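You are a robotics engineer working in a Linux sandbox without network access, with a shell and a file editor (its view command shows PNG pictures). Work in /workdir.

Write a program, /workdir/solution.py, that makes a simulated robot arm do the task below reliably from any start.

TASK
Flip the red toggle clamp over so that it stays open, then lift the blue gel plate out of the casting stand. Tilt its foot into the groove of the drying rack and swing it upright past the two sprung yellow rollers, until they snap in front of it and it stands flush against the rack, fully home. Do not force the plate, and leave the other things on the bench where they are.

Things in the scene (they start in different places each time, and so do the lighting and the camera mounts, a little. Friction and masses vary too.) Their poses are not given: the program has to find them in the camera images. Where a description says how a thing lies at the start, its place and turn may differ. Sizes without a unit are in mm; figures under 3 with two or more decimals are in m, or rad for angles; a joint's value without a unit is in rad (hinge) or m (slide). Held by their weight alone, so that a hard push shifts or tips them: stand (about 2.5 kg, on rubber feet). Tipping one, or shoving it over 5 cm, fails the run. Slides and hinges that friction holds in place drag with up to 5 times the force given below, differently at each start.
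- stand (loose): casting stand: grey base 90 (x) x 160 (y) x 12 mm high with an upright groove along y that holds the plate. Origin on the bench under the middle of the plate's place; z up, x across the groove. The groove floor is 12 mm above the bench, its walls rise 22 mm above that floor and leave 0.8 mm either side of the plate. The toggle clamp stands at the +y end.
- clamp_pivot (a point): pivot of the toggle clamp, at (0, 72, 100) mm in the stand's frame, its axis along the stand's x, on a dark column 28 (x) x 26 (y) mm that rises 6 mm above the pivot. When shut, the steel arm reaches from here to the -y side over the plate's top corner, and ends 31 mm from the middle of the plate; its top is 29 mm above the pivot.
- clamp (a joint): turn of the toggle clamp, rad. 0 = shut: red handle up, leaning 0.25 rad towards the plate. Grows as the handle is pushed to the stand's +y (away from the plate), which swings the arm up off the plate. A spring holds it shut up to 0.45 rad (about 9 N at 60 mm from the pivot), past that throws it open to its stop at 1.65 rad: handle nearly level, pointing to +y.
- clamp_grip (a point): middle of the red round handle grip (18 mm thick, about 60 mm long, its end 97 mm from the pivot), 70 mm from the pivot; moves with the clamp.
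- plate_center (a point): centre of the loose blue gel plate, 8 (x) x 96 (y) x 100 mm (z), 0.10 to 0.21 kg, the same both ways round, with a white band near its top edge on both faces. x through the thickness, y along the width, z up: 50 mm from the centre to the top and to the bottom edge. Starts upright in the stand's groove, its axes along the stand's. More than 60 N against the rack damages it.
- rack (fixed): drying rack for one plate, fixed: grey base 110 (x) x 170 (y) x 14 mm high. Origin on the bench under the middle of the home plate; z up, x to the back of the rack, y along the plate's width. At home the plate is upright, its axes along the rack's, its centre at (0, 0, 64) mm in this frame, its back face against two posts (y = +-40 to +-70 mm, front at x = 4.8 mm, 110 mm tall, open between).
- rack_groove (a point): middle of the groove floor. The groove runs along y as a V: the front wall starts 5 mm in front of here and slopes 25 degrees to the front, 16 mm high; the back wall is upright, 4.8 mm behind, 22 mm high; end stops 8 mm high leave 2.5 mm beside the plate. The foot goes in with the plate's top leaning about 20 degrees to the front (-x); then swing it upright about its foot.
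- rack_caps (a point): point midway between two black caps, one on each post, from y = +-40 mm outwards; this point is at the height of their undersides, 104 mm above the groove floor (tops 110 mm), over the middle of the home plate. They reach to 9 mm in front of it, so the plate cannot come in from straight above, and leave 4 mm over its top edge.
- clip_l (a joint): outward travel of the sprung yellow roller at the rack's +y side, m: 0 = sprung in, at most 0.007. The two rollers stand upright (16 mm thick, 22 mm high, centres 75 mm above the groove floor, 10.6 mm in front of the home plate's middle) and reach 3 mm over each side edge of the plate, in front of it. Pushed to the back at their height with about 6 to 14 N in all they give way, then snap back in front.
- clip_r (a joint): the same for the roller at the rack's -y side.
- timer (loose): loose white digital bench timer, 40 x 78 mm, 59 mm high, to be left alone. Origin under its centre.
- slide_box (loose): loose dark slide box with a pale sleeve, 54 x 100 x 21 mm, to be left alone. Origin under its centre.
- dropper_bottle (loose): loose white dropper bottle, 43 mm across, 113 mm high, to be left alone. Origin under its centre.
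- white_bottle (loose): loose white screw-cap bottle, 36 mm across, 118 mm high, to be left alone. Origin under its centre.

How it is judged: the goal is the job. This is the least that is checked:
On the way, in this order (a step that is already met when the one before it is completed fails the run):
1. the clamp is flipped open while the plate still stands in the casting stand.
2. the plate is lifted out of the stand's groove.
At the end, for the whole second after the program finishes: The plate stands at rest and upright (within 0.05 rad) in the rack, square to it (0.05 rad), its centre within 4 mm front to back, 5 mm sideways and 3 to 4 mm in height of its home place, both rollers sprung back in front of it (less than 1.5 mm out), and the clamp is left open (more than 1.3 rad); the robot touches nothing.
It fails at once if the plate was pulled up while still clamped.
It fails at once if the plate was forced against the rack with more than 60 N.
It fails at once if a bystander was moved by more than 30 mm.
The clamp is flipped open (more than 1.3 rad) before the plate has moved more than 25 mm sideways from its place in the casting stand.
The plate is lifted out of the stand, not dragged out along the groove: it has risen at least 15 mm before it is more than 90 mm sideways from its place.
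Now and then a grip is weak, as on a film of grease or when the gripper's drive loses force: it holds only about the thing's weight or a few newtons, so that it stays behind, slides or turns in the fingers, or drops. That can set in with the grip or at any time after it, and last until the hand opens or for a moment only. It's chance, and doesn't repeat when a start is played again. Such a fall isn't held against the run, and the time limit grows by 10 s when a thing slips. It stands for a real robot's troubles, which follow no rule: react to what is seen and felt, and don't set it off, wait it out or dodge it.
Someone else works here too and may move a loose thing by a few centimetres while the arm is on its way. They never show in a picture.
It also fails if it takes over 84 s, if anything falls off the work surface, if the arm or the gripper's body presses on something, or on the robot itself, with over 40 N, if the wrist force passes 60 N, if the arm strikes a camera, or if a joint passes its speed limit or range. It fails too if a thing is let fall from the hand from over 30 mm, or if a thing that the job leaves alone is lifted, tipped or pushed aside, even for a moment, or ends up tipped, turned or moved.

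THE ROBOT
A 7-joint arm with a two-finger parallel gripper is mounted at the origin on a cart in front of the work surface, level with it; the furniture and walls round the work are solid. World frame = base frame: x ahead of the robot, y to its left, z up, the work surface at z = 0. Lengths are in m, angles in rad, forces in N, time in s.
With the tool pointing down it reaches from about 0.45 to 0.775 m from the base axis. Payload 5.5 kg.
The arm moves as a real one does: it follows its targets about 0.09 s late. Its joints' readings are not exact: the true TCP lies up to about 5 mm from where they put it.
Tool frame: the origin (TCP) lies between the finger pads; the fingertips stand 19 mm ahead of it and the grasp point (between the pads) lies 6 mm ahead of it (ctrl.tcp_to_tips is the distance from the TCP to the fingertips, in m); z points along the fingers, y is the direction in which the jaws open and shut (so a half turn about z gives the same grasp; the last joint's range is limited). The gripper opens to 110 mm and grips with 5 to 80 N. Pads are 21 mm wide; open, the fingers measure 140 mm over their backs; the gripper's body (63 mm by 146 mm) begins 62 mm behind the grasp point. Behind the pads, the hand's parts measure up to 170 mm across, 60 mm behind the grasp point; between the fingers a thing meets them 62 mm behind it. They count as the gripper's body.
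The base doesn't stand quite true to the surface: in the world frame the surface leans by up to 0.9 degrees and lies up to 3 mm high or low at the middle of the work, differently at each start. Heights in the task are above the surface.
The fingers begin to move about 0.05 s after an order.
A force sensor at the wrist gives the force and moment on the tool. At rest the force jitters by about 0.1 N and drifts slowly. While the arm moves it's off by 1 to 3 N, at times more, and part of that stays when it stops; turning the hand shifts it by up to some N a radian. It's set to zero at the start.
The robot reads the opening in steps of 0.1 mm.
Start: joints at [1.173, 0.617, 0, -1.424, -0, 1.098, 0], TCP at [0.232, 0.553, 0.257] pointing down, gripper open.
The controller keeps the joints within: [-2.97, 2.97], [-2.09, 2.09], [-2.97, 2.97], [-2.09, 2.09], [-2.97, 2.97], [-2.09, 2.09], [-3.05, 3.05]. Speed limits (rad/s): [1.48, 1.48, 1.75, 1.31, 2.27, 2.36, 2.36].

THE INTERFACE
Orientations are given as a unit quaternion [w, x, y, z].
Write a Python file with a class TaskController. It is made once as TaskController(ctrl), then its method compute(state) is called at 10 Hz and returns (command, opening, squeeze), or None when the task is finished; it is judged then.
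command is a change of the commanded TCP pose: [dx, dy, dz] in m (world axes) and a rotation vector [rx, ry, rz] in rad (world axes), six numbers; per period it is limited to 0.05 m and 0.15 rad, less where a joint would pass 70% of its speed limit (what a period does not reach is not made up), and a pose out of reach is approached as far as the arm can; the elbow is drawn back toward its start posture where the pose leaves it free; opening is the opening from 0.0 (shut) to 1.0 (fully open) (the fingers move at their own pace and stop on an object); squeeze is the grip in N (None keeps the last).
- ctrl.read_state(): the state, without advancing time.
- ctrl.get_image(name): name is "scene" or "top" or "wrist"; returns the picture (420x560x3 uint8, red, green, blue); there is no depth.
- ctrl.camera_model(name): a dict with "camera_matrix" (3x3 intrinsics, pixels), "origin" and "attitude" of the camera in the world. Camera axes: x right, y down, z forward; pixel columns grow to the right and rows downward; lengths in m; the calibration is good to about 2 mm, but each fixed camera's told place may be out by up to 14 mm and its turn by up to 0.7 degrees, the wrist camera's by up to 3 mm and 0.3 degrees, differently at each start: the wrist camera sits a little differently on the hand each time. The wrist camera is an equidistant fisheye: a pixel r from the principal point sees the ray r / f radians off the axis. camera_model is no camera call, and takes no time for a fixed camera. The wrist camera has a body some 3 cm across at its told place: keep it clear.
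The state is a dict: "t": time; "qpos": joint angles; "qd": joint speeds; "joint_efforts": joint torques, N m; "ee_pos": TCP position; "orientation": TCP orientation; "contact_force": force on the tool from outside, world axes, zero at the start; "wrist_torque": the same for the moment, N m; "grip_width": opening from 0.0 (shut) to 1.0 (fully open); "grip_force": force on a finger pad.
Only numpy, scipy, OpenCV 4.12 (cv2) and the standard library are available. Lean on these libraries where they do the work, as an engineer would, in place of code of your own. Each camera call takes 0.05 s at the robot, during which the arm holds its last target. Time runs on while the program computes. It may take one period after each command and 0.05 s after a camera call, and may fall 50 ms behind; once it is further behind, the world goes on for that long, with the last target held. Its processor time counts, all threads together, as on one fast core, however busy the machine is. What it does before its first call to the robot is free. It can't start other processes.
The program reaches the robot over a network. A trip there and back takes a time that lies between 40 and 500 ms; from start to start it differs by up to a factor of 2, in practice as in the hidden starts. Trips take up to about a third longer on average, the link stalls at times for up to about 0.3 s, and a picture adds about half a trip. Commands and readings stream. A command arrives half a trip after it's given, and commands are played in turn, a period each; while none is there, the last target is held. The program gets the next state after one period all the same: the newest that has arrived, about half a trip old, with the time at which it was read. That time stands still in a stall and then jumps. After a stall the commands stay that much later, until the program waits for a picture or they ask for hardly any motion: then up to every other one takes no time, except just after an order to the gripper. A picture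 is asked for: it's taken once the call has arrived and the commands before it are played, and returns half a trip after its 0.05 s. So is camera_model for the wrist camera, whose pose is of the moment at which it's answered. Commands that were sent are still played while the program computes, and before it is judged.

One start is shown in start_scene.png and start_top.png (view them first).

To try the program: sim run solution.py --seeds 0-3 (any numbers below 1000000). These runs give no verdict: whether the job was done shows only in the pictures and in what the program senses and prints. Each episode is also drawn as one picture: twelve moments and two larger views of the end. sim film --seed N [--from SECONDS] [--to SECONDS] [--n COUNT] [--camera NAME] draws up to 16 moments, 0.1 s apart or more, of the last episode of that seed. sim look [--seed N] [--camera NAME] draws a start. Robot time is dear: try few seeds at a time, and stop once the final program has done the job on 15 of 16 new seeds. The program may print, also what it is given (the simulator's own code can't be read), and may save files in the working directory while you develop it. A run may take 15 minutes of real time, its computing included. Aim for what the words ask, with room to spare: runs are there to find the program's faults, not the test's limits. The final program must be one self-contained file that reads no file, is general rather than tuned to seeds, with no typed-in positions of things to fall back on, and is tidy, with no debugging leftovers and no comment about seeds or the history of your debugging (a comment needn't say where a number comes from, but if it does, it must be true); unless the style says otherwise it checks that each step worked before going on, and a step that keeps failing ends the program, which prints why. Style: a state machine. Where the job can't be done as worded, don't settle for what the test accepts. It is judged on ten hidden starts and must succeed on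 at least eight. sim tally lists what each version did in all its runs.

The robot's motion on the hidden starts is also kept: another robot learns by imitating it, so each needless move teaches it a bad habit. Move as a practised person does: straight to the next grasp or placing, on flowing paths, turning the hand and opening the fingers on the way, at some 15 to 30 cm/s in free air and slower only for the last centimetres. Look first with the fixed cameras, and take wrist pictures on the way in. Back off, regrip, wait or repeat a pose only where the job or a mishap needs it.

View /workdir/start_scene.png

View /workdir/start_top.png

```bash
cd /workdir; ls -la; sim --help; sim run --help; sim look --help; sim film --help; nproc; python3 -c "import numpy, scipy, cv2; print(numpy.__version__, scipy.__version__, cv2.__version__)"; pip list 2>/dev/null
```

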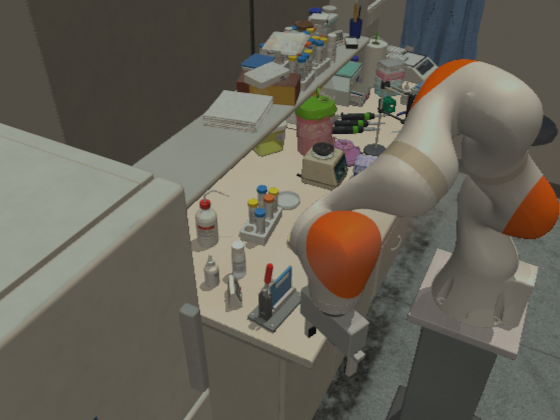

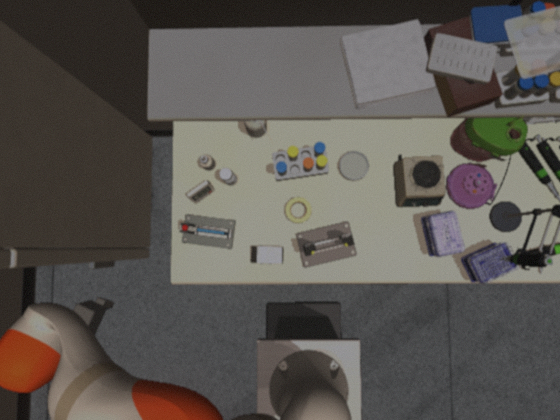

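```text
total 636
drwxr-xr-x  3 agent agent   4096 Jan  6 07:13 .
drwxr-xr-x 23 root  root    4096 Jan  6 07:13 ..
drwxr-xr-x  2 agent agent   4096 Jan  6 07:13 pics
-rw-r--r--  1 agent agent 262837 Jan  1  1970 start_scene.png
-rw-r--r--  1 agent agent 372346 Jan  1  1970 start_top.png
usage: sim [-h] {run,look,film,tally} ...

positional arguments:
  {run,look,film,tally}

options:
  -h, --help            show this help message and exit
usage: sim run [-h] [--seeds SEEDS] [--film] program

positional arguments:
  program

options:
  -h, --help     show this help message and exit
  --seeds SEEDS
  --film
usage: sim look [-h] [--seed SEED] [--camera CAMERA]

options:
  -h, --help       show this help message and exit
  --seed SEED
  --camera CAMERA
usage: sim film [-h] [--seed SEED] [--from START] [--to STOP] [--n N]
                [--camera CAMERA]

options:
  -h, --help       show this help message and exit
  --seed SEED
  --from START
  --to STOP
  --n N
  --camera CAMERA
4
2.3.5 1.16.1 4.12.0
```

```bash
cd /workdir; for s in 0 1 2 3; do for c in top scene wrist; do sim look --seed $s --camera $c; done; done; ls -la pics; sim tally
```

```text
picture: /workdir/pics/look_1.png
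picture: /workdir/pics/look_2.png
picture: /workdir/pics/look_3.png
picture: /workdir/pics/look_4.png
picture: /workdir/pics/look_5.png
picture: /workdir/pics/look_6.png
picture: /workdir/pics/look_7.png
picture: /workdir/pics/look_8.png
picture: /workdir/pics/look_9.png
picture: /workdir/pics/look_10.png
picture: /workdir/pics/look_11.png
picture: /workdir/pics/look_12.png
total 3868
drwxr-xr-x 2 agent agent   4096 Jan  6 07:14 .
drwxr-xr-x 3 agent agent   4096 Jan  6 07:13 ..
-rw-r--r-- 1 agent agent 373150 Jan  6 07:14 look_1.png
-rw-r--r-- 1 agent agent 375385 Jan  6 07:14 look_10.png
-rw-r--r-- 1 agent agent 258935 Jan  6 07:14 look_11.png
-rw-r--r-- 1 agent agent 351290 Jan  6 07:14 look_12.png
-rw-r--r-- 1 agent agent 250674 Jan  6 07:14 look_2.png
-rw-r--r-- 1 agent agent 340368 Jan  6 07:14 look_3.png
-rw-r--r-- 1 agent agent 375799 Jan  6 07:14 look_4.png
-rw-r--r-- 1 agent agent 258274 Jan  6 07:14 look_5.png
-rw-r--r-- 1 agent agent 343226 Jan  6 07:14 look_6.png
-rw-r--r-- 1 agent agent 380526 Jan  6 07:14 look_7.png
-rw-r--r-- 1 agent agent 267578 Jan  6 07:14 look_8.png
-rw-r--r-- 1 agent agent 348651 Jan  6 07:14 look_9.png
no runs yet
```

```bash
cd /workdir; python3 -c "
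import cv2,numpy as np
im=[cv2.imread(f'pics/look_{i}.png') for i in range(1,13)]
print(im[0].shape)
cv2.imwrite('m.png',np.vstack([np.hstack(im[i*3:i*3+3]) for i in range(4)]))"
```

View /workdir/m.png

```text
(420, 560, 3)
```

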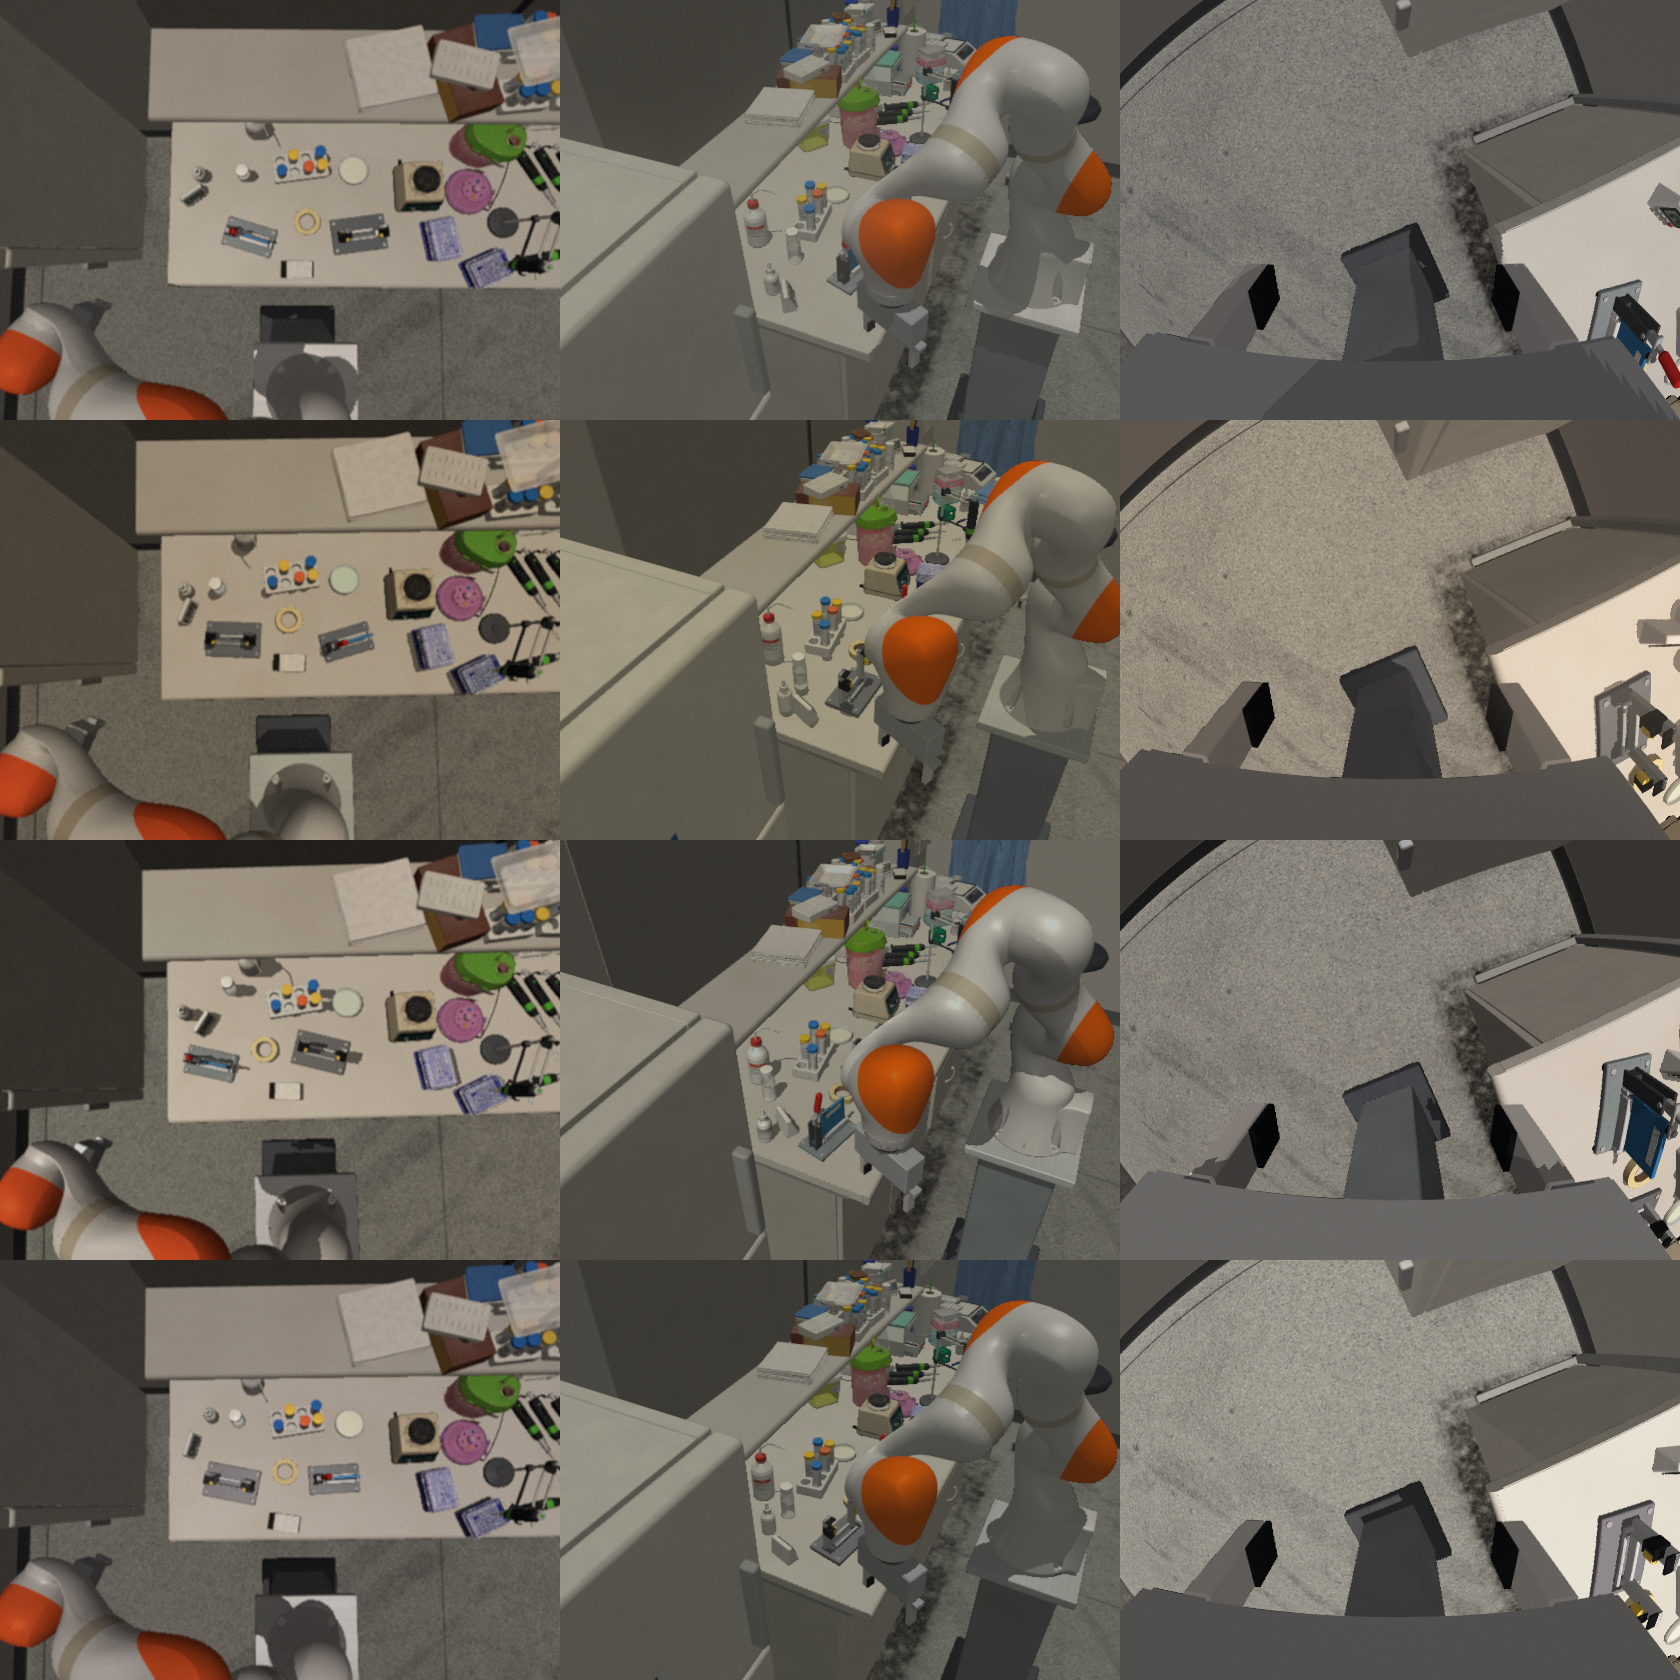

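```bash
cd /workdir; for s in $(seq 4 19); do sim look --seed $s --camera top >/dev/null; done; python3 -c "
import cv2,numpy as np
im=[cv2.resize(cv2.imread(f'pics/look_{i}.png')[120:300,150:430],None,fx=1.7,fy=1.7,interpolation=cv2.INTER_CUBIC) for i in range(13,29)]
cv2.imwrite('m.png',np.vstack([np.hstack(im[i*4:i*4+4]) for i in range(4)]))"
mkdir -p dev; cat > dev/p0.py <<'E'
import numpy as np, time
class TaskController:
    def __init__(s,ctrl):
        s.c=ctrl; np.set_printoptions(precision=4,suppress=True)
        print([a for a in dir(ctrl) if not a.startswith('_')], ctrl.tcp_to_tips)
        print(ctrl.read_state())
        for n in ('scene','top','wrist'): print(n,ctrl.camera_model(n), ctrl.read_state()['t'])
    def compute(s,st):
        print(st); return None
E
sim run dev/p0.py --seeds 0
```

View /workdir/m.png

```text
seed 0: ran (1.42 s)
  peaks (forces smoothed over 0.04 s; joint_speed as a share of its limit): {'wrist_N': 0.03, 'joint_speed': 0.0}
  printed:
    ['Unreachable', 'camera_model', 'get_image', 'read_state', 'tcp_to_tips'] 0.019
    {'t': 0.0, 'qpos': array([ 1.173 ,  0.6173,  0.    , -1.4244, -0.    ,  1.0983,  0.    ]), 'qd': array([-0.0012, -0.0005, -0.0009, -0.0004,  0.0006,  0.0011,  0.0001]), 'joint_efforts': array([ -0.234 , -60.4879,  -0.6334,  24.5656,  -0.6447,   0.0353,
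             0.0061]), 'ee_pos': array([0.2324, 0.5532, 0.2565]), 'orientation': array([ 0.0007, -0.5534,  0.8329,  0.0004]), 'contact_force': array([0., 0., 0.]), 'wrist_torque': array([-0.0044, -0.0028, -0.0066]), 'grip_force': 0.0, 'grip_width': 1.000045248868778}
    scene {'camera_matrix': array([[541.1739,   0.    , 293.8702],
           [  0.    , 541.1739, 210.7364],
           [  0.    ,   0.    ,   1.    ]]), 'origin': array([0.0073, 1.2034, 1.1531]), 'attitude': array([ 0.094 , -0.1744,  0.8865, -0.4181])} 0.0
    top {'camera_matrix': array([[453.2805,   0.    , 283.4168],
           [  0.    , 453.2805, 206.8272],
           [  0.    ,   0.    ,   1.    ]]), 'origin': array([0.4481, 0.0607, 1.4355]), 'attitude': array([ 0.0347, -0.7052,  0.7076, -0.0297])} 0.0
    wrist {'camera_matrix': array([[325.1923,   0.    , 276.8232],
           [  0.    , 325.1923, 211.2459],
           [  0.    ,   0.    ,   1.    ]]), 'origin': array([0.2702, 0.6252, 0.3757]), 'attitude': array([ 0.1562,  0.9677, -0.1952, -0.0312])} 0.0667
    {'t': 0.0667, 'qpos': array([ 1.173 ,  0.6173, -0.    , -1.4244, -0.    ,  1.0983,  0.    ]), 'qd': array([ 0.001 , -0.0003, -0.0004,  0.0004, -0.0003,  0.0003,  0.0005]), 'joint_efforts': array([ -0.2274, -60.4934,  -0.6354,  24.5677,  -0.6409,   0.0365,
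             0.0001]), 'ee_pos': array([0.2324, 0.5531, 0.2565]), 'orientation': array([ 0.0007, -0.5534,  0.8329,  0.0004]), 'contact_force': array([ 0.0209,  0.0944, -0.0935]), 'wrist_torque': array([0.0005, 0.0005, 0.0031]), 'grip_force': 0.0, 'grip_width': 1.000045248868778}
1 run
```

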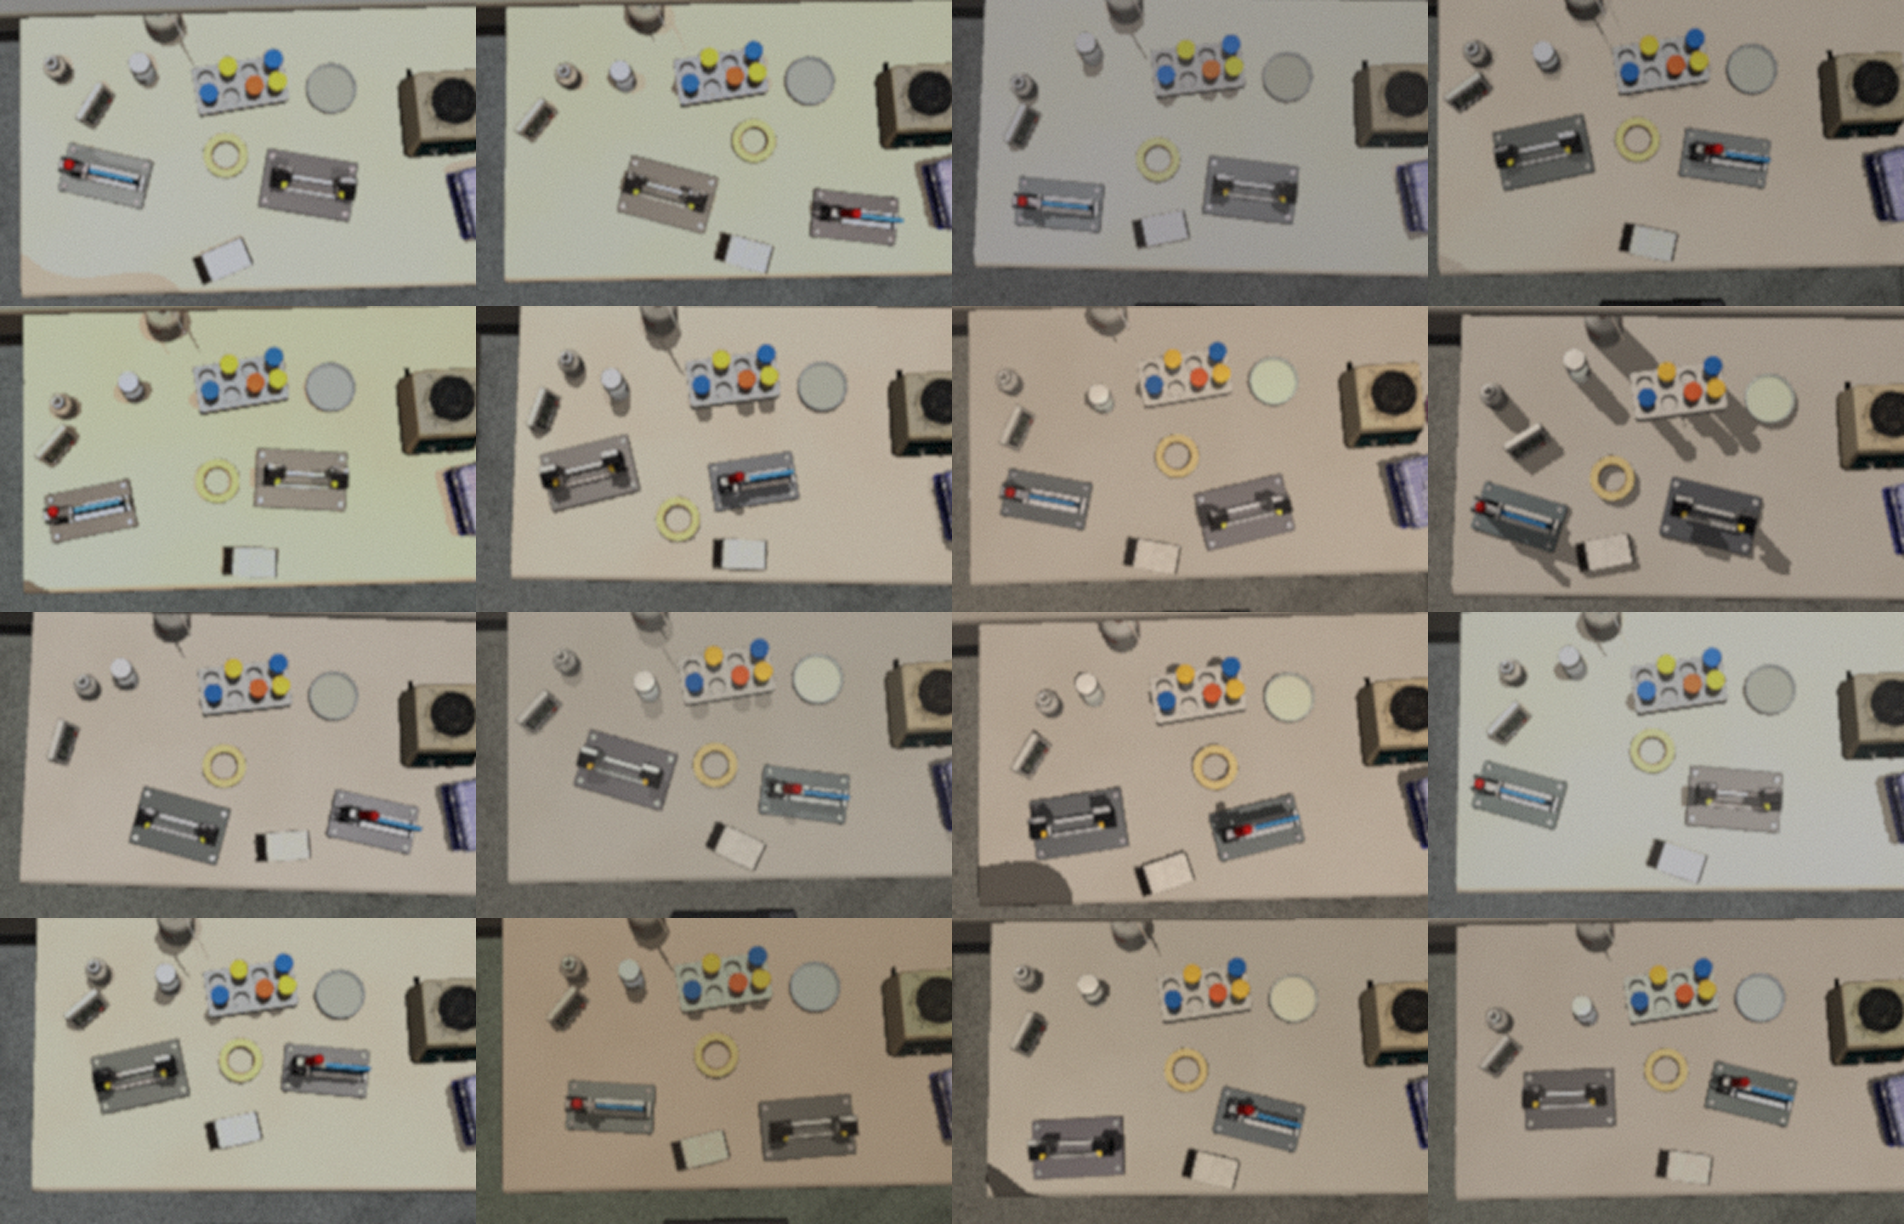

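```bash
cd /workdir; mkdir -p data; cat > dev/p1.py <<'E'
import numpy as np, time, pickle, cv2
from scipy.spatial.transform import Rotation as Rot
def R_(q): return Rot.from_quat(np.roll(q,-1))
def hand(yaw,tilt=0,pitch=0):
    return Rot.from_euler('z',yaw)*Rot.from_euler('y',-tilt)*Rot.from_euler('x',pitch)*Rot.from_matrix(np.array([[0,-1,0],[-1,0,0],[0,0,-1.]]).T)
class TaskController:
    def __init__(s,ctrl):
        s.c=ctrl; np.set_printoptions(precision=4,suppress=True)
        s.st=ctrl.read_state(); s.p=s.st['ee_pos'].copy(); s.R=R_(s.st['orientation']); s.g=s.run(); s.log=[]; s.shots=[]; s.op=1.
    def move(s,p,R,v=0.25):
        p0,R0=s.p.copy(),s.R; rv=(R*R0.inv()).as_rotvec()
        n=int(np.ceil(max(np.linalg.norm(p-p0)/v,np.linalg.norm(rv)/0.6,0.3)*15))
        for i in range(1,n+1):
            u=i/n; u=u*u*(3-2*u); pn=p0+(p-p0)*u; Rn=Rot.from_rotvec(rv*u)*R0
            c=np.r_[pn-s.p,(Rn*s.R.inv()).as_rotvec()]; s.p,s.R=pn,Rn
            yield c
    def shot(s,name):
        t0=s.st['t']; im=s.c.get_image('wrist'); a=s.c.read_state(); m=s.c.camera_model('wrist'); b=s.c.read_state()
        print(name,t0,a['t'],b['t'],'err',(a['ee_pos']-s.p)*1e3,(b['ee_pos']-s.p)*1e3,(R_(b['orientation'])*s.R.inv()).as_rotvec(),b['contact_force'],b['qpos'])
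        s.shots.append((name,im,m,a,b)); cv2.imwrite(f'/workdir/data/p1_{name}.png',im[...,::-1])
    def run(s):
        m=s.c.camera_model('top'); im=s.c.get_image('top')
        def bp(u,v,z):
            d=R_(m['attitude']).apply(np.linalg.inv(m['camera_matrix'])@[u,v,1]); return m['origin']+d*(z-m['origin'][2])/d[2]
        S=bp(250,237,0.012); K=bp(360,234,0.014); print(S,K)
        s.shots.append(('top',im,m,s.st,s.st))
        V=[('a',S+[-0.12,0.08,0.25],hand(0)),('b',S+[0,0.02,0.245],hand(-0.27)),('c',S+[-0.07,0.0,0.16],hand(-0.27,0.5)),('d',K+[-0.12,0.03,0.20],hand(0.1,0.35)),('e',K+[-0.10,0,0.12],hand(0.1,0.5)),('f',K+[0,0,0.15],hand(0.1,0)),('g',K+[-0.06,-0.08,0.15],hand(1.2,0))]
        for i,(n,p,R) in enumerate(V):
            if n=='b': s.op=0.
            if n=='c':
                yield from s.move(S+[-0.07,0.0,0.245],hand(-0.27,0.3)); s.op=1.
            if n=='f':
                yield from s.move(K+[-0.08,0.0,0.16],hand(0.1,0.3)); s.op=0.3
            if n=='g': s.op=1.
            yield from s.move(p,R)
            for _ in range(3): yield np.zeros(6)
            s.shot(n)
        pickle.dump((s.shots,s.log),open('/workdir/data/p1.pk','wb'))
    def compute(s,st):
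        s.st=st; s.log.append((st,s.p.copy()))
        c=next(s.g,None)
        return None if c is None else (c,s.op,20.)
E
sim run dev/p1.py --seeds 0; python3 -c "
import cv2,numpy as np
im=[cv2.resize(cv2.imread(f'data/p1_{i}.png'),None,fx=1.6,fy=1.6,interpolation=cv2.INTER_CUBIC) for i in 'abcdefga']
cv2.imwrite('m.png',np.vstack([np.hstack(im[i*2:i*2+2]) for i in range(2)]));cv2.imwrite('m2.png',np.vstack([np.hstack(im[i*2:i*2+2]) for i in range(2,4)]))"
```

View /workdir/m.png

View /workdir/m2.png

```text
seed 0: ran (17.29 s)
  peaks (forces smoothed over 0.04 s; joint_speed as a share of its limit): {'wrist_N': 4.07, 'joint_speed': 0.69}
  printed:
    [0.4835 0.1757 0.012 ] [ 0.4917 -0.1687  0.014 ]
    a 2.4667 2.7083 2.8333 err [ 0.0039 -0.0089 -0.0026] [ 0.0055 -0.02   -0.0031] [-0. -0. -0.] [-0.7645  0.1158 -0.3   ] [ 0.6378  0.2928 -0.0292 -1.9081  0.0104  0.9409 -0.967 ]
    b 4.0333 4.275 4.3917 err [ 0.0005 -0.0082 -0.0055] [ 0.0187 -0.0433  0.0017] [-0.     -0.     -0.0001] [-0.47    0.35   -0.0671] [ 0.4592  0.457  -0.098  -1.685   0.0512  1.0021 -0.9572]
    c 6.0917 6.3167 6.45 err [33.6097 22.3128  9.2559] [33.618  22.311   9.2613] [-0.0138  0.0254 -0.0109] [-0.1844  0.2928 -0.4537] [ 0.9211  0.453  -0.3558 -2.0934 -0.6263  0.3979 -0.1196]
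    d 8.75 8.9833 9.1 err [95.71   49.1082 23.1197] [95.6999 49.09   23.1155] [-0.0533  0.0584 -0.0176] [-1.0062  0.1996 -0.2583] [-0.3303  0.2672  0.1358 -2.0632  0.0017  0.5251 -1.8674]
    e 10.0 10.2917 10.4167 err [108.6339  45.4044  25.3266] [108.632   45.4077  25.3227] [-0.0478  0.0683 -0.023 ] [-0.9849  0.1351 -0.0804] [-0.5038  0.4802  0.2376 -2.0934  0.0931  0.1684 -2.0619]
    f 12.125 12.3667 12.4917 err [108.212   45.3959  25.3723] [108.2121  45.3937  25.3761] [-0.0536  0.0661 -0.0007] [-1.0424  0.2045  0.0333] [-0.1708  0.7561 -0.0068 -1.3753 -0.068   1.067  -1.8114]
    g 15.5833 15.825 15.9333 err [108.2115  45.402   25.3785] [108.2172  45.4003  25.3793] [-0.0832 -0.0178 -0.0007] [-2.1339 -1.4755 -0.0876] [-0.4349  0.6398  0.1532 -1.5959 -0.2146  0.88   -2.9492]
seed 0 drawn, picture: /workdir/pics/film_2_0.png
1 run
```

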